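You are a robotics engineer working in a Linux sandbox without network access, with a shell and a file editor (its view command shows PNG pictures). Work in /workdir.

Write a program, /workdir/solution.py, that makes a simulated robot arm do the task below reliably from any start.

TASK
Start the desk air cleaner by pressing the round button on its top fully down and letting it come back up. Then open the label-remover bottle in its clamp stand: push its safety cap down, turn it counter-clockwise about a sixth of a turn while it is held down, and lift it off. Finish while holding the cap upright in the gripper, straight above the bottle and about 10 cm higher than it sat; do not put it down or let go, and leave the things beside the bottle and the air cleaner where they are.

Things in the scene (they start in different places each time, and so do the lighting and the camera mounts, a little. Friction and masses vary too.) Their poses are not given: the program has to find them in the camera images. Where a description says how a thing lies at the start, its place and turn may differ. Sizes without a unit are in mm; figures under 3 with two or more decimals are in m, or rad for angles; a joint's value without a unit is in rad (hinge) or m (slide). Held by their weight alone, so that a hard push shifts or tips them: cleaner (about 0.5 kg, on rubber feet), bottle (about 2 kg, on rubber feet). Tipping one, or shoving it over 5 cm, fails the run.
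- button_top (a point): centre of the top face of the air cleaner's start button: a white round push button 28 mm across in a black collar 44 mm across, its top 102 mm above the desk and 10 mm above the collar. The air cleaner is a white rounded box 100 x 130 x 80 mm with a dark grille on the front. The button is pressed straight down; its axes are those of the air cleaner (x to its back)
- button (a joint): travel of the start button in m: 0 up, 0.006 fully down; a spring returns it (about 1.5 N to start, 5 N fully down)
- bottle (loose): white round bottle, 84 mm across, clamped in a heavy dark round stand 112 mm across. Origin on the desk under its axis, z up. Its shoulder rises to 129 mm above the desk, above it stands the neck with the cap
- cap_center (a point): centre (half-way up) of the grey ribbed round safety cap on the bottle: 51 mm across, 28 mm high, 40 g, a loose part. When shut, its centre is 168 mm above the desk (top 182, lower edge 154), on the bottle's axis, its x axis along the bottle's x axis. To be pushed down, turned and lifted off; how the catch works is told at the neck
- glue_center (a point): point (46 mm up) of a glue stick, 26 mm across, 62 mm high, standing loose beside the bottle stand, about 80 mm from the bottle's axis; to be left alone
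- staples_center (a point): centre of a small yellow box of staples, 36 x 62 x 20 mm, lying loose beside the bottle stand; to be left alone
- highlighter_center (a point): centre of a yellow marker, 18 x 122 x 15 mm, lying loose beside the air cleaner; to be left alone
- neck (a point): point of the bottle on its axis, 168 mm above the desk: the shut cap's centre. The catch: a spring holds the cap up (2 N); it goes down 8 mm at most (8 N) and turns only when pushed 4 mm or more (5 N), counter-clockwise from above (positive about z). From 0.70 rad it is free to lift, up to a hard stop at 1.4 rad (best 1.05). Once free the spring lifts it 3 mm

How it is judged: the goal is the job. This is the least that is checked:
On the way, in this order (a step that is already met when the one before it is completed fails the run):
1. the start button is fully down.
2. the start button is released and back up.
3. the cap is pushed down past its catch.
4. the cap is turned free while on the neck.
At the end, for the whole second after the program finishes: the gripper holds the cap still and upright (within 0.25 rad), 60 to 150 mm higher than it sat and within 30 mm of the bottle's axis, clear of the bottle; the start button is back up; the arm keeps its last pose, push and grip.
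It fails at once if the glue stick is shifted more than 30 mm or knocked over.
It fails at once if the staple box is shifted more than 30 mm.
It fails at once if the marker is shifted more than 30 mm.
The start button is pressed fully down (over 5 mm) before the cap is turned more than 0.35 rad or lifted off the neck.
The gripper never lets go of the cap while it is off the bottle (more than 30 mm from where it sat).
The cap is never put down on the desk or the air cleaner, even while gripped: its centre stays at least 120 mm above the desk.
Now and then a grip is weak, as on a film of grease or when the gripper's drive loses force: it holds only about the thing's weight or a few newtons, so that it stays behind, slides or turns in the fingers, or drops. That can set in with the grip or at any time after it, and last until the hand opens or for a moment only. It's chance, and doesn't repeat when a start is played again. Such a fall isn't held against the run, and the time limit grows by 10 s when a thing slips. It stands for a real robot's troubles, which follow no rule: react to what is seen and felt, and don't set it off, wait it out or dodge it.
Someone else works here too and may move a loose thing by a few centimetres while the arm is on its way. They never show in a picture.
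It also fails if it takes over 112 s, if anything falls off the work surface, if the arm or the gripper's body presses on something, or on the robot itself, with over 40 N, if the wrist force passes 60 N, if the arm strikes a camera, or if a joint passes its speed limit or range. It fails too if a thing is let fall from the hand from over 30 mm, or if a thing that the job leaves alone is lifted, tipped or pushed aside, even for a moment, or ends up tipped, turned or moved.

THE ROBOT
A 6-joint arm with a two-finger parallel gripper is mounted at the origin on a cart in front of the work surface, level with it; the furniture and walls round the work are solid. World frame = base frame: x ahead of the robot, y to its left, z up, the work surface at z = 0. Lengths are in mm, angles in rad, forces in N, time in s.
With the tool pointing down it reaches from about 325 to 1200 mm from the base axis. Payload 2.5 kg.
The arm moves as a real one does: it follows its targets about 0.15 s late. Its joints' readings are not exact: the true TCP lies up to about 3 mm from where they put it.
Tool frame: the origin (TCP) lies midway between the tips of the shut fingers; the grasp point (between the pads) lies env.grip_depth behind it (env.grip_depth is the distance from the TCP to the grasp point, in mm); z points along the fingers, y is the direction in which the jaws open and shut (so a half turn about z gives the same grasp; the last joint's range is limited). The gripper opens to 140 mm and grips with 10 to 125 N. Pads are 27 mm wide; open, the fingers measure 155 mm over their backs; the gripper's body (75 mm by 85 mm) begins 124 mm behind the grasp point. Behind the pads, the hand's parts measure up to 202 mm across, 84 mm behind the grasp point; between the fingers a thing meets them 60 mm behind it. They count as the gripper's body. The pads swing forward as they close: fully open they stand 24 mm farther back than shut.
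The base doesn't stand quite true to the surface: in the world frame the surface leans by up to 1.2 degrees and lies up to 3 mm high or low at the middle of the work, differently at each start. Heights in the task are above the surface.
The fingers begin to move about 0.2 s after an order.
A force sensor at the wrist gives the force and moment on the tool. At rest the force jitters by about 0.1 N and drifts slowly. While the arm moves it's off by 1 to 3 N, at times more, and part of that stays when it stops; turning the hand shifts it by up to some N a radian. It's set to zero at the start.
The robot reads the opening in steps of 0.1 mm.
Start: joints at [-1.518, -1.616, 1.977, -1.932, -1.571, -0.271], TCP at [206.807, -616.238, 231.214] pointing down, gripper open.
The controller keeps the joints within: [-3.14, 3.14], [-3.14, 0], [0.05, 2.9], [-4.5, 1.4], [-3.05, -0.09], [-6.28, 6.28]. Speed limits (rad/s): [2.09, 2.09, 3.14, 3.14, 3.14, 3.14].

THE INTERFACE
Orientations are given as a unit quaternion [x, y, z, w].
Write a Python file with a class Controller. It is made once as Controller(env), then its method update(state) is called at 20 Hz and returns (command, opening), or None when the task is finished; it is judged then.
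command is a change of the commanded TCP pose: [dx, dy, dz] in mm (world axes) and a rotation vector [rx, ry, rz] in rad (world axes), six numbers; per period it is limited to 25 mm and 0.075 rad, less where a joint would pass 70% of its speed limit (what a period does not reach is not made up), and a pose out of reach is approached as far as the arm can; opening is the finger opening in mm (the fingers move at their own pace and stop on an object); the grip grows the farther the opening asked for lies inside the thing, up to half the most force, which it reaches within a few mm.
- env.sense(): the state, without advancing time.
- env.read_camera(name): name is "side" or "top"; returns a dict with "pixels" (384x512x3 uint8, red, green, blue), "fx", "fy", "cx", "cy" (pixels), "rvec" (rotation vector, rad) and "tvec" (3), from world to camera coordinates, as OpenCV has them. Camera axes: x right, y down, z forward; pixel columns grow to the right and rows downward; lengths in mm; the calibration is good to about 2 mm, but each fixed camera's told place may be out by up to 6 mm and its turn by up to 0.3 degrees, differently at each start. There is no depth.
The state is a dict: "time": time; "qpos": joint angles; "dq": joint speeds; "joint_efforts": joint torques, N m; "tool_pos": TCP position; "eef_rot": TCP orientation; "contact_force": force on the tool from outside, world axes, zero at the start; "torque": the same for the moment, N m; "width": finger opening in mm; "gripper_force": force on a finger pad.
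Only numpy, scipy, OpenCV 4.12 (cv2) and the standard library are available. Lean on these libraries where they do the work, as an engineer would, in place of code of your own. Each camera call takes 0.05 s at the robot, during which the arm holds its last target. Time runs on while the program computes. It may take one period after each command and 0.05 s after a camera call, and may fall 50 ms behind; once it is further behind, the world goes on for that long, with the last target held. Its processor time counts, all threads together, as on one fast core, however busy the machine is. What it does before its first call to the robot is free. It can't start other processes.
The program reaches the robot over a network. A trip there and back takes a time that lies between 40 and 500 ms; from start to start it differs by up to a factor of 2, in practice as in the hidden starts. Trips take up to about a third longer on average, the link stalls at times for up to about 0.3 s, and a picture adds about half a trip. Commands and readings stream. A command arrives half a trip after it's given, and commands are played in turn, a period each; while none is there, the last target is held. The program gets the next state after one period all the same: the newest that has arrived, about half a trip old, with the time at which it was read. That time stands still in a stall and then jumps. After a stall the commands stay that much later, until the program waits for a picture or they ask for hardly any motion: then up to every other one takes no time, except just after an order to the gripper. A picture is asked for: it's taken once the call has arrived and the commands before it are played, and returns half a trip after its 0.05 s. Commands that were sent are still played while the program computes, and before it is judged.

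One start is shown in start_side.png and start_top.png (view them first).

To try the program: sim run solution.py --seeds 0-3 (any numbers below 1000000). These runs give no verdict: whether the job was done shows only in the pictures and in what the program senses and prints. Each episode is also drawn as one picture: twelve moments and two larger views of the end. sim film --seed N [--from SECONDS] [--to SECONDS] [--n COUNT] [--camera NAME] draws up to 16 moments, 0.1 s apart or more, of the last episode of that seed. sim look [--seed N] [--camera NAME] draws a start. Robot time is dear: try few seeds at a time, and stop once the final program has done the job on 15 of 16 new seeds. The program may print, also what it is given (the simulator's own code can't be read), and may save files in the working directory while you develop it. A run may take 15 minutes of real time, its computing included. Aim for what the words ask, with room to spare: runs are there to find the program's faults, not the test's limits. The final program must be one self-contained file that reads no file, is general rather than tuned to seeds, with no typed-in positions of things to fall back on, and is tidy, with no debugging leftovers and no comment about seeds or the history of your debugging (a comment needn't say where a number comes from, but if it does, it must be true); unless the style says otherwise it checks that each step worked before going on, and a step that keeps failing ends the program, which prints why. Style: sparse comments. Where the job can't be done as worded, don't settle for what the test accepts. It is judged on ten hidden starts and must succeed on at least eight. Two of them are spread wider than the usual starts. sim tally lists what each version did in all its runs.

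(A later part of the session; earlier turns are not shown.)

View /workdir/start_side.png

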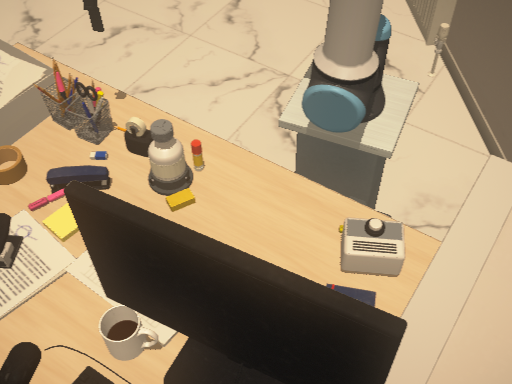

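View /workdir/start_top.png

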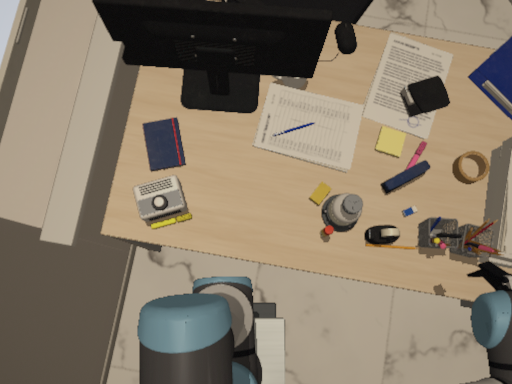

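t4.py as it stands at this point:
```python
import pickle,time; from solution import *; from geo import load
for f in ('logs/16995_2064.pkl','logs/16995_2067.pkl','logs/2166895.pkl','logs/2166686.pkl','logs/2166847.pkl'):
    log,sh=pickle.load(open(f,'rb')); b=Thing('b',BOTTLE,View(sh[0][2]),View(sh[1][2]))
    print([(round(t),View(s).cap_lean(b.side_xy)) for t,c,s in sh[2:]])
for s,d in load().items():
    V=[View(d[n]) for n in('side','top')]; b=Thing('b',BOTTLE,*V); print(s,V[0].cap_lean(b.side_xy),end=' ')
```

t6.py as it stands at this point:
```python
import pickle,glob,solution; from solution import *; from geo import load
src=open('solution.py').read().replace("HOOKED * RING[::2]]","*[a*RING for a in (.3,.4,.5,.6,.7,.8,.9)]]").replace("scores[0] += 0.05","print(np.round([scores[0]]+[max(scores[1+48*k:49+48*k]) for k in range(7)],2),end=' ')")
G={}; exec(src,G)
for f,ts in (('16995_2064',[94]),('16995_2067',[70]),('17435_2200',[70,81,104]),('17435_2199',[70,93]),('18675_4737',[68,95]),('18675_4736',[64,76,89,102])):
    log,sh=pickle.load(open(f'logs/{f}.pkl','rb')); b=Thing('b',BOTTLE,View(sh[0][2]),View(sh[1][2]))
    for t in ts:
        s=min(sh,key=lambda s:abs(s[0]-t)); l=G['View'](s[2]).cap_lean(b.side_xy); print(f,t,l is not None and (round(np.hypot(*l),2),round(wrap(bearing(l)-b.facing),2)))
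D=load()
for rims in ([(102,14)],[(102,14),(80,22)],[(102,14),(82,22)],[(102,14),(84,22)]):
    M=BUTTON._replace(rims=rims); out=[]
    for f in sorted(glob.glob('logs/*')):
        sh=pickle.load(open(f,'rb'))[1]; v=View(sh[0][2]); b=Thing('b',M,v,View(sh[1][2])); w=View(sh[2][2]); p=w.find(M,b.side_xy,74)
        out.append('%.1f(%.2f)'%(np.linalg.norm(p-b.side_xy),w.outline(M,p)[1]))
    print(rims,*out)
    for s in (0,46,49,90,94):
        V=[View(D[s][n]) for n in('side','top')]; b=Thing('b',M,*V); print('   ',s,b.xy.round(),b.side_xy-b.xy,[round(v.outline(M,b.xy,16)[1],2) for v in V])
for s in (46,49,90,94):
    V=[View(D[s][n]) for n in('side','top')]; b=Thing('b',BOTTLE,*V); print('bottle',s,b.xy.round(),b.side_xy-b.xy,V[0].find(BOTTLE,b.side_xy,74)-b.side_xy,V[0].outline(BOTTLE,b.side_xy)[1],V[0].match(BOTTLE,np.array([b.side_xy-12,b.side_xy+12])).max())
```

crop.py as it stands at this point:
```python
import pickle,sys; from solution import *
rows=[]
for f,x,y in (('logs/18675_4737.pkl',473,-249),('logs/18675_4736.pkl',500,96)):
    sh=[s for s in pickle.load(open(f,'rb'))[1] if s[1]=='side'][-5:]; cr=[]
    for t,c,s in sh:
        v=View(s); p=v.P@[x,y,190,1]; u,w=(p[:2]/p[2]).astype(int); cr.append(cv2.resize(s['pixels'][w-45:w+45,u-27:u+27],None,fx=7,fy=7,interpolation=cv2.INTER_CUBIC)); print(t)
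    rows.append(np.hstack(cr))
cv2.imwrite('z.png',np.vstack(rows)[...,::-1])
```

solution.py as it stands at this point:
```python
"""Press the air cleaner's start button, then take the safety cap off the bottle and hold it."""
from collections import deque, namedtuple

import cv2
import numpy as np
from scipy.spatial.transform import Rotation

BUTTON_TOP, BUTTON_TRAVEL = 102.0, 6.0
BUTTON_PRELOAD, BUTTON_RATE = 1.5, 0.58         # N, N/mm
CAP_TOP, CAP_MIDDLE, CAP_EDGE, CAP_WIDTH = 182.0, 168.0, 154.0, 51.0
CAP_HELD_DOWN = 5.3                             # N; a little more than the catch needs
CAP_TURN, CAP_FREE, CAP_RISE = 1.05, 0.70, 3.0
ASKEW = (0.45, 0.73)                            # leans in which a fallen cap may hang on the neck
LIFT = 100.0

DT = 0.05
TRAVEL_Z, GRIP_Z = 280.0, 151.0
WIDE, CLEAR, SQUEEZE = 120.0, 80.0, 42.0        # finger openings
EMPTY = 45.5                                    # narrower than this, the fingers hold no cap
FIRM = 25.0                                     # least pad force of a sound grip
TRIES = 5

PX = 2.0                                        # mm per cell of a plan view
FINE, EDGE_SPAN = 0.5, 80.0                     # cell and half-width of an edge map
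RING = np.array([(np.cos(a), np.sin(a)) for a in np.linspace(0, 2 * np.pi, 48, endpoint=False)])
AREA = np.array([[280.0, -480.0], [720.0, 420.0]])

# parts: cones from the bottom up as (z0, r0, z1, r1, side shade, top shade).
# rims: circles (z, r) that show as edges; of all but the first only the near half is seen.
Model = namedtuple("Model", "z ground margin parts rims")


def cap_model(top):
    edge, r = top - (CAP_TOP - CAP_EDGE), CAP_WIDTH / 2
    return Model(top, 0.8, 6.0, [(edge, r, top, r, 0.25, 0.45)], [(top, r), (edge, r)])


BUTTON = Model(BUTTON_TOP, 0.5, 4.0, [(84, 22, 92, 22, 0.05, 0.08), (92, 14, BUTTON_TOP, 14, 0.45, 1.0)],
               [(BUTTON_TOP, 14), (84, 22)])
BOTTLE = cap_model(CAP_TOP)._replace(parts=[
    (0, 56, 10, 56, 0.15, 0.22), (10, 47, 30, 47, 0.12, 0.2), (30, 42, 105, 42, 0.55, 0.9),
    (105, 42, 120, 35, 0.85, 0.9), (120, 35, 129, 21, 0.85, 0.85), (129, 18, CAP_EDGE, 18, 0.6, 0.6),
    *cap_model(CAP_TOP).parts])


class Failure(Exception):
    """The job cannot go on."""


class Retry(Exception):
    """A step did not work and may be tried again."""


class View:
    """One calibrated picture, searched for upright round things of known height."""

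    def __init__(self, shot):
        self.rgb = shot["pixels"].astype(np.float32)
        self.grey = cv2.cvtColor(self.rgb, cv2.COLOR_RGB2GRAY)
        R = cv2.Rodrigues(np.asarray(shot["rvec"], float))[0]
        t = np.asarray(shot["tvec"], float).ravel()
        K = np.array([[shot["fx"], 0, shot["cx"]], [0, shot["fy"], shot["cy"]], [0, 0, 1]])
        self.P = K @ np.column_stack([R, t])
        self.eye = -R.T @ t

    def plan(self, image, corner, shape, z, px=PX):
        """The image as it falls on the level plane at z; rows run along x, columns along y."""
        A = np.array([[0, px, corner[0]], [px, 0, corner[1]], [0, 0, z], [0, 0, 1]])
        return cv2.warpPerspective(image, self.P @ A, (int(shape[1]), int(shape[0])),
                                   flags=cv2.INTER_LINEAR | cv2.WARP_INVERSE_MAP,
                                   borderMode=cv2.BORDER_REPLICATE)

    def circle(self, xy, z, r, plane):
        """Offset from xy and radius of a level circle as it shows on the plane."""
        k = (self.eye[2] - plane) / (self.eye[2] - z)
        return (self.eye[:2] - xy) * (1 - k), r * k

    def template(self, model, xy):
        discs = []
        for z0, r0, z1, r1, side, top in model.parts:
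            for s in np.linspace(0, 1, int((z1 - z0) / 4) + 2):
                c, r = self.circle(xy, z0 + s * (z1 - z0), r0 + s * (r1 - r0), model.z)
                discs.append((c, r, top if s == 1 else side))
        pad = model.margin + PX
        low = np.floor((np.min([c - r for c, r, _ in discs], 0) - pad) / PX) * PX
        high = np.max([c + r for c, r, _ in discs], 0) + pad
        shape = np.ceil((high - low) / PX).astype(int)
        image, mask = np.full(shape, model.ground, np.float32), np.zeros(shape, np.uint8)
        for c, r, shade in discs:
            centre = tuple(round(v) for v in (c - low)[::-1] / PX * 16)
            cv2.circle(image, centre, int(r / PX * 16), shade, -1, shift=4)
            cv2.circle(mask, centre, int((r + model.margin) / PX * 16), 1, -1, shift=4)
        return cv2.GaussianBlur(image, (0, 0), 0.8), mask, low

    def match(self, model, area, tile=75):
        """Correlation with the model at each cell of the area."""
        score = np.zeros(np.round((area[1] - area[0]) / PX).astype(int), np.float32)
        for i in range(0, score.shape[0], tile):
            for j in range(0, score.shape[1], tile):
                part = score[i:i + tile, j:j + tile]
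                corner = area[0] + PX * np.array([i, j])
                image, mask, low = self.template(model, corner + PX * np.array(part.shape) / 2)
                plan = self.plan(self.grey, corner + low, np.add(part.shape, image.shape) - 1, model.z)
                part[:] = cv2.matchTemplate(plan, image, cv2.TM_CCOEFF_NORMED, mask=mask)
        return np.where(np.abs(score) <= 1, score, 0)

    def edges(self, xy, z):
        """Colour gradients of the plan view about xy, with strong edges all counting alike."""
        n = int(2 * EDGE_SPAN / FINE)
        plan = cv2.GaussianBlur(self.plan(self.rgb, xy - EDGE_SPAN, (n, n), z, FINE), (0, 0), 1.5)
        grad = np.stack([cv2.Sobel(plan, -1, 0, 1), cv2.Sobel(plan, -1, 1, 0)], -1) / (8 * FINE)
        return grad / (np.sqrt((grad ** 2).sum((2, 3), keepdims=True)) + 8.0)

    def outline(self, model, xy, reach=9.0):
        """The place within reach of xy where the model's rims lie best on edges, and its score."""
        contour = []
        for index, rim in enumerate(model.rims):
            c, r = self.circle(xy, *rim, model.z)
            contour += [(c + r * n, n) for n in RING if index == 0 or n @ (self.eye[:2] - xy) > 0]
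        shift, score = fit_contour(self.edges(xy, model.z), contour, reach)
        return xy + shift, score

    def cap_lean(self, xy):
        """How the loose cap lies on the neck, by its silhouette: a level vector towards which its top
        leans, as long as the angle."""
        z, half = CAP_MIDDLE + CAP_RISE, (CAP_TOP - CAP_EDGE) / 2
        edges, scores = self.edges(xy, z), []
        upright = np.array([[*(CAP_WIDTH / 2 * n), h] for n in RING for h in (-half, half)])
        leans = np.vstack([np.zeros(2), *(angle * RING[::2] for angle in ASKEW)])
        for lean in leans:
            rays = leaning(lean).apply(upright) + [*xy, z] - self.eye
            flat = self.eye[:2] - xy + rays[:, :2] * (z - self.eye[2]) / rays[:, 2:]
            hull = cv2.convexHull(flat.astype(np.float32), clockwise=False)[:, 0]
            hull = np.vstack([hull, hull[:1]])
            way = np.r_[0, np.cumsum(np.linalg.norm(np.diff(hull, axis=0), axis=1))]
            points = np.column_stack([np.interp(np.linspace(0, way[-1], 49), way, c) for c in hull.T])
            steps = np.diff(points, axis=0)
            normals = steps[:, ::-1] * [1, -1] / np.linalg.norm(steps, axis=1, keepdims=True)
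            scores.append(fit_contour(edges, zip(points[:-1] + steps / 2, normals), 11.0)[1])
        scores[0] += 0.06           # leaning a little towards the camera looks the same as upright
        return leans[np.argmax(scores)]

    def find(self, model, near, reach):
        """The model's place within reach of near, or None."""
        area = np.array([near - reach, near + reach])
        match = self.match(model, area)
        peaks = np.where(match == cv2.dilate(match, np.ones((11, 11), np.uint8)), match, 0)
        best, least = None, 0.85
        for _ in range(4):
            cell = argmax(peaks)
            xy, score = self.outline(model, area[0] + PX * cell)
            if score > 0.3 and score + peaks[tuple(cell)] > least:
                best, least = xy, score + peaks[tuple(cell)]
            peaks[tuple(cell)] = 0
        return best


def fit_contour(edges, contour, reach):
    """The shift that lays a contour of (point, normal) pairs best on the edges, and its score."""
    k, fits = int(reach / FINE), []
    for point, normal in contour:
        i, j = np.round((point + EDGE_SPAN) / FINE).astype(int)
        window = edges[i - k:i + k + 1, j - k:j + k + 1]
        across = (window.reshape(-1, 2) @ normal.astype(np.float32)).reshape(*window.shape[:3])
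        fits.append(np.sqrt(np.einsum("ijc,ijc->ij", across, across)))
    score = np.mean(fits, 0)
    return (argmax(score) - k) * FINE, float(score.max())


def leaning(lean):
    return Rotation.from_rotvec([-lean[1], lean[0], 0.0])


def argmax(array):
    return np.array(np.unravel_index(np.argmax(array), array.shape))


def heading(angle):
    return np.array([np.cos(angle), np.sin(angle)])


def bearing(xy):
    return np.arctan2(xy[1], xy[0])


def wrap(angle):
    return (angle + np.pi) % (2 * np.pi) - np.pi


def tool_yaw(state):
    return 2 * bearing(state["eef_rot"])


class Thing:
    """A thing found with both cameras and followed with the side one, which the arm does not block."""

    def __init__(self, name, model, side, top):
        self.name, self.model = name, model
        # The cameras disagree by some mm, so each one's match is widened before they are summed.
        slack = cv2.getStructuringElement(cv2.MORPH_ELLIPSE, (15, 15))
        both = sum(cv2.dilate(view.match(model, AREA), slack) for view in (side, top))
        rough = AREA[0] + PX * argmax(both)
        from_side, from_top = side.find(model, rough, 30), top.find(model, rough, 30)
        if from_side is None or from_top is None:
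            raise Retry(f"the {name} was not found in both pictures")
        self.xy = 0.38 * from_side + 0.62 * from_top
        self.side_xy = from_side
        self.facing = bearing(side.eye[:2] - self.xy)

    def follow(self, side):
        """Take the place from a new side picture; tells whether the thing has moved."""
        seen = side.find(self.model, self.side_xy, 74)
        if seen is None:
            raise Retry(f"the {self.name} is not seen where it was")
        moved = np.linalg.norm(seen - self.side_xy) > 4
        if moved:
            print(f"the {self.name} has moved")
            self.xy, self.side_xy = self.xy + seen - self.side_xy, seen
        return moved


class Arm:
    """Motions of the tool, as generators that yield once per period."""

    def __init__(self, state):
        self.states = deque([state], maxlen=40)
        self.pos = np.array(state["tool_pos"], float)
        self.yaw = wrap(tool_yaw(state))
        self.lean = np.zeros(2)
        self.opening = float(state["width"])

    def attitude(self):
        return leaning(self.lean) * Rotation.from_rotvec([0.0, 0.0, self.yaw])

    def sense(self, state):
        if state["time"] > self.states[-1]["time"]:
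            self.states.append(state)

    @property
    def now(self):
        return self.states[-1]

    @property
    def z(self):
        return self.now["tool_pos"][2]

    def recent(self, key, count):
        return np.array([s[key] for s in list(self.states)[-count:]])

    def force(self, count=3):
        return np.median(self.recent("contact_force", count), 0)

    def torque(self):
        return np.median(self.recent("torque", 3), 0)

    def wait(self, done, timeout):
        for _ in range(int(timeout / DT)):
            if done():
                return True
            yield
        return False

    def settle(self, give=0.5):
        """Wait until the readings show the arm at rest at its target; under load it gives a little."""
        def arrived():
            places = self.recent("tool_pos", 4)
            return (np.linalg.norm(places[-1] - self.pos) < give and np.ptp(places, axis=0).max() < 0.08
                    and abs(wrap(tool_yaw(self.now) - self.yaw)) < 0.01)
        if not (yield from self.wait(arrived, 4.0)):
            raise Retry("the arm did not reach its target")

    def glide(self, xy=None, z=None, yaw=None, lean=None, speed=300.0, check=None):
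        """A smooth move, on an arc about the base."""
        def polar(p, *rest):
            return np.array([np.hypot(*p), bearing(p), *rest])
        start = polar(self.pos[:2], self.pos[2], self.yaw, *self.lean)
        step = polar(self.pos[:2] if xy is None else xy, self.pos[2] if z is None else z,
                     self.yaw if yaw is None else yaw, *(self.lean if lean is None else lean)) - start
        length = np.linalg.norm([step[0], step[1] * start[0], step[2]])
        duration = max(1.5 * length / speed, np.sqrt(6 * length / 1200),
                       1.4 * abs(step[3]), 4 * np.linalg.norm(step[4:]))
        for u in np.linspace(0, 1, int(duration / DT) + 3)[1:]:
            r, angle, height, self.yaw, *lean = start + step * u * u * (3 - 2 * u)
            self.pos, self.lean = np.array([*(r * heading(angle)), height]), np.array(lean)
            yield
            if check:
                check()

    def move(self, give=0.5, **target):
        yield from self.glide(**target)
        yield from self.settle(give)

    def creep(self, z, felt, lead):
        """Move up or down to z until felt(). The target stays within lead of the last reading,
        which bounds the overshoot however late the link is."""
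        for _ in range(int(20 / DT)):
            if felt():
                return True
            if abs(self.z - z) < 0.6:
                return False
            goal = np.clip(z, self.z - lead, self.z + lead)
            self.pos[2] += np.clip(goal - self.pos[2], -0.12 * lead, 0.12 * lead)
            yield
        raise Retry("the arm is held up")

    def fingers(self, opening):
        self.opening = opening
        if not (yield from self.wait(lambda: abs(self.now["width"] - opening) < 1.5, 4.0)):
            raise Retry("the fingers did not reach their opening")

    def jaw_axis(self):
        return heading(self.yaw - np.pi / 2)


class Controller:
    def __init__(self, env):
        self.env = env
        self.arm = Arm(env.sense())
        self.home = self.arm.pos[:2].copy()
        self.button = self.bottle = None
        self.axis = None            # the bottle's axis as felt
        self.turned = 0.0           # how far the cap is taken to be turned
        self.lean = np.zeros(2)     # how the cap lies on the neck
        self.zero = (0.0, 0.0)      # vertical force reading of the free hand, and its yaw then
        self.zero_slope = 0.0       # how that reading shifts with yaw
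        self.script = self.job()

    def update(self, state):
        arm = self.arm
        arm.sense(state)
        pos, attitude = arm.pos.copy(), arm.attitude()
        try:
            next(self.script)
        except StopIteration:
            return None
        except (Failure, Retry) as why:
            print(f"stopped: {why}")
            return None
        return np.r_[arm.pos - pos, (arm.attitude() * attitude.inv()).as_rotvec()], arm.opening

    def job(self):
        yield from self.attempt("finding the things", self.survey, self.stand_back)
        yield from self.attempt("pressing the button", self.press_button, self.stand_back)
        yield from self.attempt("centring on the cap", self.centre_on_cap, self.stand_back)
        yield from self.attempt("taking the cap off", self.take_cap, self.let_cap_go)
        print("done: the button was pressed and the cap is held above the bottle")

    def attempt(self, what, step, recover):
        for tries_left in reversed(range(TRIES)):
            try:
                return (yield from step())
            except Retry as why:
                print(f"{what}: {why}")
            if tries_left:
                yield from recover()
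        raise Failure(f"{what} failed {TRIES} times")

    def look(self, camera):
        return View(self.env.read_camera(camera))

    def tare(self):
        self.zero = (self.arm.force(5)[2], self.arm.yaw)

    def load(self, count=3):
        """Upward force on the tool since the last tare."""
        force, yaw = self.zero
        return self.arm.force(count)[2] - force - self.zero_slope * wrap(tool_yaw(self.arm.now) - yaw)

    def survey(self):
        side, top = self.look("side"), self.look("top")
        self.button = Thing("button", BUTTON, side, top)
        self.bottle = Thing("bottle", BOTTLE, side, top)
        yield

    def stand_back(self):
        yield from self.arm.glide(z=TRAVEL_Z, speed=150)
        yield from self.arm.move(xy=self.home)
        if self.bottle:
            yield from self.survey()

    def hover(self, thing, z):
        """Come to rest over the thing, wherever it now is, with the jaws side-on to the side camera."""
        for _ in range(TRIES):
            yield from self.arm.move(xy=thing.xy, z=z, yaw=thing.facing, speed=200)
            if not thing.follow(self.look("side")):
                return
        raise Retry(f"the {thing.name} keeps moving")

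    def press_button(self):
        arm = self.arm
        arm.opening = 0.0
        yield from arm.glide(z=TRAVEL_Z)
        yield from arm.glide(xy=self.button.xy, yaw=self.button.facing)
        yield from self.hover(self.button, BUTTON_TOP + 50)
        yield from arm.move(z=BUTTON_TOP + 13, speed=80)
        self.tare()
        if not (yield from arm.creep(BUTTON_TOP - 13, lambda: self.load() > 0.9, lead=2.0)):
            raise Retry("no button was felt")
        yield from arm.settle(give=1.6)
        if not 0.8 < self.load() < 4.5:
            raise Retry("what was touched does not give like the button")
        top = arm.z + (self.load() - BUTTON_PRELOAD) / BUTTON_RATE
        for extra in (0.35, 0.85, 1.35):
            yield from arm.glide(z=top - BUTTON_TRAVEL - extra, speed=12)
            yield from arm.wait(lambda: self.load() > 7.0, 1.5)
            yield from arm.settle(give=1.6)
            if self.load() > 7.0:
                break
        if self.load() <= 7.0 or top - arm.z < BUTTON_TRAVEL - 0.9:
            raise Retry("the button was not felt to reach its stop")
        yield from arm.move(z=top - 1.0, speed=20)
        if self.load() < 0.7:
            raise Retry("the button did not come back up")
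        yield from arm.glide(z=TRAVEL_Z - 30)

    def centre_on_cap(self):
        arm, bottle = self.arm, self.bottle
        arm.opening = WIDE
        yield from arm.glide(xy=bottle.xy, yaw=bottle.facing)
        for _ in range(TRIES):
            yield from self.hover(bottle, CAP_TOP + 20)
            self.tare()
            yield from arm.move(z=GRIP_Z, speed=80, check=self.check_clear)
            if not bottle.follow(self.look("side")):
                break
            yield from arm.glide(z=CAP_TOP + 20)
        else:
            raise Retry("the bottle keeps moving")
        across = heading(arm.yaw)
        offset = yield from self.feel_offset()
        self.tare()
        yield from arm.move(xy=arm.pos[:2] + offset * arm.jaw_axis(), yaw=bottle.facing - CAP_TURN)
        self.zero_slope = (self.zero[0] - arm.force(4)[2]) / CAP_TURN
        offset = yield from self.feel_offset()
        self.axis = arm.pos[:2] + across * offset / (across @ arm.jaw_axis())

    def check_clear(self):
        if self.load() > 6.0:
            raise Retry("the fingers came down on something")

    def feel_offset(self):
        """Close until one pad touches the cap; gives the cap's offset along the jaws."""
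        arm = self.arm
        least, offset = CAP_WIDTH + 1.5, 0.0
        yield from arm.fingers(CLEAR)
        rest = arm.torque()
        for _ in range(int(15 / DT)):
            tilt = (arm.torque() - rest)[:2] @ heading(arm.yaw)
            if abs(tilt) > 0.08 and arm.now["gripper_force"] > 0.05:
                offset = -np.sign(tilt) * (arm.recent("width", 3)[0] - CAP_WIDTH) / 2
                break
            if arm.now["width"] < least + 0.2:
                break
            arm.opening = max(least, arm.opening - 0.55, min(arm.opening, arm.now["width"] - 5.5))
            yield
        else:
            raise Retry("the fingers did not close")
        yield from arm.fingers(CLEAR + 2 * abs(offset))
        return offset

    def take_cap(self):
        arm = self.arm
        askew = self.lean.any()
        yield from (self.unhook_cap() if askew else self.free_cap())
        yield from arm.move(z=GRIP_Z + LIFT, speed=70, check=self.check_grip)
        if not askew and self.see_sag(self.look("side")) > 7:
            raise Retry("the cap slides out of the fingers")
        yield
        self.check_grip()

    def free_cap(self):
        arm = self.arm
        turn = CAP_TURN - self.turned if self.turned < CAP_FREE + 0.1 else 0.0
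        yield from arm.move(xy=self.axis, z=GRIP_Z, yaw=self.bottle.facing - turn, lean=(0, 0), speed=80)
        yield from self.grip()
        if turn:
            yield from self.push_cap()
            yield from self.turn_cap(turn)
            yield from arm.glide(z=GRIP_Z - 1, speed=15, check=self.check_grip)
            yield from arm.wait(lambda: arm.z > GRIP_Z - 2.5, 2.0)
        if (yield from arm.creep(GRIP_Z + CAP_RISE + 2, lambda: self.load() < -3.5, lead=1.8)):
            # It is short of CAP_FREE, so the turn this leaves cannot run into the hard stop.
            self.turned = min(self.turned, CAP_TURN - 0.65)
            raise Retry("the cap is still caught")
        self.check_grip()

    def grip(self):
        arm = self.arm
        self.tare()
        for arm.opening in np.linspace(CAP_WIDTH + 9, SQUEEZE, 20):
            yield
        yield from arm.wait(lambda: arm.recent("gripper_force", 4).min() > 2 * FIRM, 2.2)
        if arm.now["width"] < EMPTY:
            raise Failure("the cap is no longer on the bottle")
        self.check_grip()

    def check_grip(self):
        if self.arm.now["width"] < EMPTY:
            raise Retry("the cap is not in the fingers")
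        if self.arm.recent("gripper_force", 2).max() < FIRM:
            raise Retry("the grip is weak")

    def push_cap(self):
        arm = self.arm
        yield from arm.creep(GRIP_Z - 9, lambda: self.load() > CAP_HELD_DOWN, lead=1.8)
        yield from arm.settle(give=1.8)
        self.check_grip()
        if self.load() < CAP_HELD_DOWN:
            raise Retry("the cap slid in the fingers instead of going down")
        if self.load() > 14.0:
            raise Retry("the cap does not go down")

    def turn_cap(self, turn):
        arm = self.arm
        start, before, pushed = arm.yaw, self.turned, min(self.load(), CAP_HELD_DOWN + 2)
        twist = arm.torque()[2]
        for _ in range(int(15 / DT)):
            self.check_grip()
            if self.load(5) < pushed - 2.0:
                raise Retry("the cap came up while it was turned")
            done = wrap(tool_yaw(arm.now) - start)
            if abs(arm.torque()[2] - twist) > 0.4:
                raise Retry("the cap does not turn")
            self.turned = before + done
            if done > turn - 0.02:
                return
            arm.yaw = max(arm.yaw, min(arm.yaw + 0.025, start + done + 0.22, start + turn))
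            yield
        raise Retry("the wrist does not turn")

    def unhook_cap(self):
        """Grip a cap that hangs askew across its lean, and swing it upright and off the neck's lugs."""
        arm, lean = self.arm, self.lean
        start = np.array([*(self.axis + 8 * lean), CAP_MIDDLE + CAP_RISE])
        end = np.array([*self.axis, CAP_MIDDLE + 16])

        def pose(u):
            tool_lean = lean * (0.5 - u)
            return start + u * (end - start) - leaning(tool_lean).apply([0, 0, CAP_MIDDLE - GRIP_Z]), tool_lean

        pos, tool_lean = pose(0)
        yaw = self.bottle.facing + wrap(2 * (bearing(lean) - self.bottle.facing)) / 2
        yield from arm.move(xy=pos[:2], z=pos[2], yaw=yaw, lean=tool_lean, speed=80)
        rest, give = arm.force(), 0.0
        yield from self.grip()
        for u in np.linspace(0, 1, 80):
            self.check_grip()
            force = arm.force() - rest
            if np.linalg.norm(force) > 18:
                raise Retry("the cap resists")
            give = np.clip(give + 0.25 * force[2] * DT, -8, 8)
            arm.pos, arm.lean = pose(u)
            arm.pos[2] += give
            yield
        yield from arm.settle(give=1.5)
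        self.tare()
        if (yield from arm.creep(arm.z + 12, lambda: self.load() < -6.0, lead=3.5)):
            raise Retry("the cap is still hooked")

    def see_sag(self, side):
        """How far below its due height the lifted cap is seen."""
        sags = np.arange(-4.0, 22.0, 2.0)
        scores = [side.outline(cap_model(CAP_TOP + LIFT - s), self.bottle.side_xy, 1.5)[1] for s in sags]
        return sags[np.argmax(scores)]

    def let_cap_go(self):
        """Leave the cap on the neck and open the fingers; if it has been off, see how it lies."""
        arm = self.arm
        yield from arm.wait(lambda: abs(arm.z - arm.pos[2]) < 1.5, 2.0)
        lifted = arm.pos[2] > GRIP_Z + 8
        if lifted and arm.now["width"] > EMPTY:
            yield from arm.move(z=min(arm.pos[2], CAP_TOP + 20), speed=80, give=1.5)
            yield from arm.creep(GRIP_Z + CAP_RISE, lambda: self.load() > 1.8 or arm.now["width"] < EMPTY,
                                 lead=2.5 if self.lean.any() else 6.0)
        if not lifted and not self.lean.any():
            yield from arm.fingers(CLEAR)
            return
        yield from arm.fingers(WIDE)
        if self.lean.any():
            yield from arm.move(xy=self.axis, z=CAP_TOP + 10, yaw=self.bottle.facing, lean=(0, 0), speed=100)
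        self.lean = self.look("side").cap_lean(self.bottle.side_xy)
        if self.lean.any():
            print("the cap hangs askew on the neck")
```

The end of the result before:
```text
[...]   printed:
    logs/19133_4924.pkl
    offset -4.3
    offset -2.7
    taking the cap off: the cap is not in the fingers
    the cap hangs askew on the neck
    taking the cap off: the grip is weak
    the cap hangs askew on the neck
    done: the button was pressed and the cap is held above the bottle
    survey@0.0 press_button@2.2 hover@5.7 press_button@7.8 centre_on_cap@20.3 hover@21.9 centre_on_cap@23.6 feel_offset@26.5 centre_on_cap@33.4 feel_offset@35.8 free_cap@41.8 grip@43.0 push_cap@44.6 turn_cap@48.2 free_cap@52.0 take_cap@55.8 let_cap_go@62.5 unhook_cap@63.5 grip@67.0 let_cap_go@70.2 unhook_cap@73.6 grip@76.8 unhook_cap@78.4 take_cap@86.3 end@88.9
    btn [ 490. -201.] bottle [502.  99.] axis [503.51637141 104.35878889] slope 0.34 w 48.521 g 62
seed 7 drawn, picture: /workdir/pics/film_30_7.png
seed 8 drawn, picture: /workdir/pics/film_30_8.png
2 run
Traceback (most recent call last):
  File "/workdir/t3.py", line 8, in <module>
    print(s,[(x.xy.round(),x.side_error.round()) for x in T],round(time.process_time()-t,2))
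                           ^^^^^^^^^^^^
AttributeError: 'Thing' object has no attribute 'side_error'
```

```bash
cd /workdir; python3 - <<'E'
s=open('solution.py').read()
def rep(a,b):
    global s
    assert s.count(a)==1,(s.count(a),a); s=s.replace(a,b)
rep("ASKEW = (0.45, 0.73)                            # leans in which a fallen cap may hang on the neck","PERCHED, HOOKED = 0.45, (0.7, 0.8)              # leans in which a fallen cap may hang on the neck")
rep("        leans = np.vstack([np.zeros(2), *(angle * RING[::2] for angle in ASKEW)])\n","""        ways = RING[::2]
        # A small lean towards the camera has the same silhouette as none.
        away = ways[ways @ (self.eye[:2] - xy) < 0]
        leans = np.vstack([np.zeros(2), PERCHED * away, *(angle * ways for angle in HOOKED)])
""")
rep("        scores[0] += 0.06           # leaning a little towards the camera looks the same as upright\n","        scores[0] += 0.04\n")
open('solution.py','w').write(s)
import pickle,cv2,numpy as np
E
cat >> t4.py <<'E'
print()
for f,ts in (('17435_2200',[70,81,104]),('17435_2199',[70,93]),('18675_4736',[64,76,89])):
    log,sh=pickle.load(open(f'logs/{f}.pkl','rb')); b=Thing('b',BOTTLE,View(sh[0][2]),View(sh[1][2]))
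    print([(t,View(min(sh,key=lambda s:abs(s[0]-t))[2]).cap_lean(b.side_xy).round(2)) for t in ts])
E
python3 t4.py; python3 -c "
import cv2,numpy as np
cv2.imwrite('z.png',np.hstack([cv2.resize(cv2.imread(f'pics/film_30_{s}.png')[675:1000,650:1100],None,fx=2,fy=2,interpolation=cv2.INTER_CUBIC) for s in (7,8)]))"
```

View /workdir/z.png

```text
[(8, array([0., 0.])), (23, array([0., 0.])), (26, array([0., 0.])), (62, array([0.60621778, 0.35      ])), (65, array([0., 0.])), (77, array([0.60621778, 0.35      ])), (80, array([0., 0.])), (92, array([0.60621778, 0.35      ])), (95, array([-0.60621778, -0.35      ]))]
[(8, array([0., 0.])), (10, array([0., 0.])), (26, array([0., 0.])), (29, array([0., 0.])), (67, array([-1.46957616e-16, -8.00000000e-01])), (70, array([-0.67614808, -0.18117333]))]
[(10, array([0., 0.])), (26, array([0., 0.])), (28, array([0., 0.])), (58, array([-0.4       , -0.69282032]))]
[(7, array([0., 0.])), (22, array([0., 0.])), (24, array([0., 0.])), (52, array([-0.67614808,  0.18117333]))]
[(9, array([0., 0.])), (27, array([0., 0.])), (29, array([0., 0.])), (60, array([-0.56568542, -0.56568542]))]
0 [0. 0.] 1 [0. 0.] 2 [0. 0.] 3 [0. 0.] 4 [0. 0.] 5 [0. 0.] 6 [0. 0.] 7 [0. 0.] 8 [0. 0.] 9 [0. 0.] 10 [0. 0.] 11 [0. 0.] 46 [0. 0.] 49 [0. 0.] 90 [0. 0.] 94 [0. 0.] 
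[(70, array([-0.68, -0.18])), (81, array([-0.68, -0.18])), (104, array([0., 0.]))]
[(70, array([-0.21, -0.77])), (93, array([-0. , -0.8]))]
[(64, array([-0.77, -0.21])), (76, array([-0.49, -0.49])), (89, array([-0.39, -0.22]))]
```

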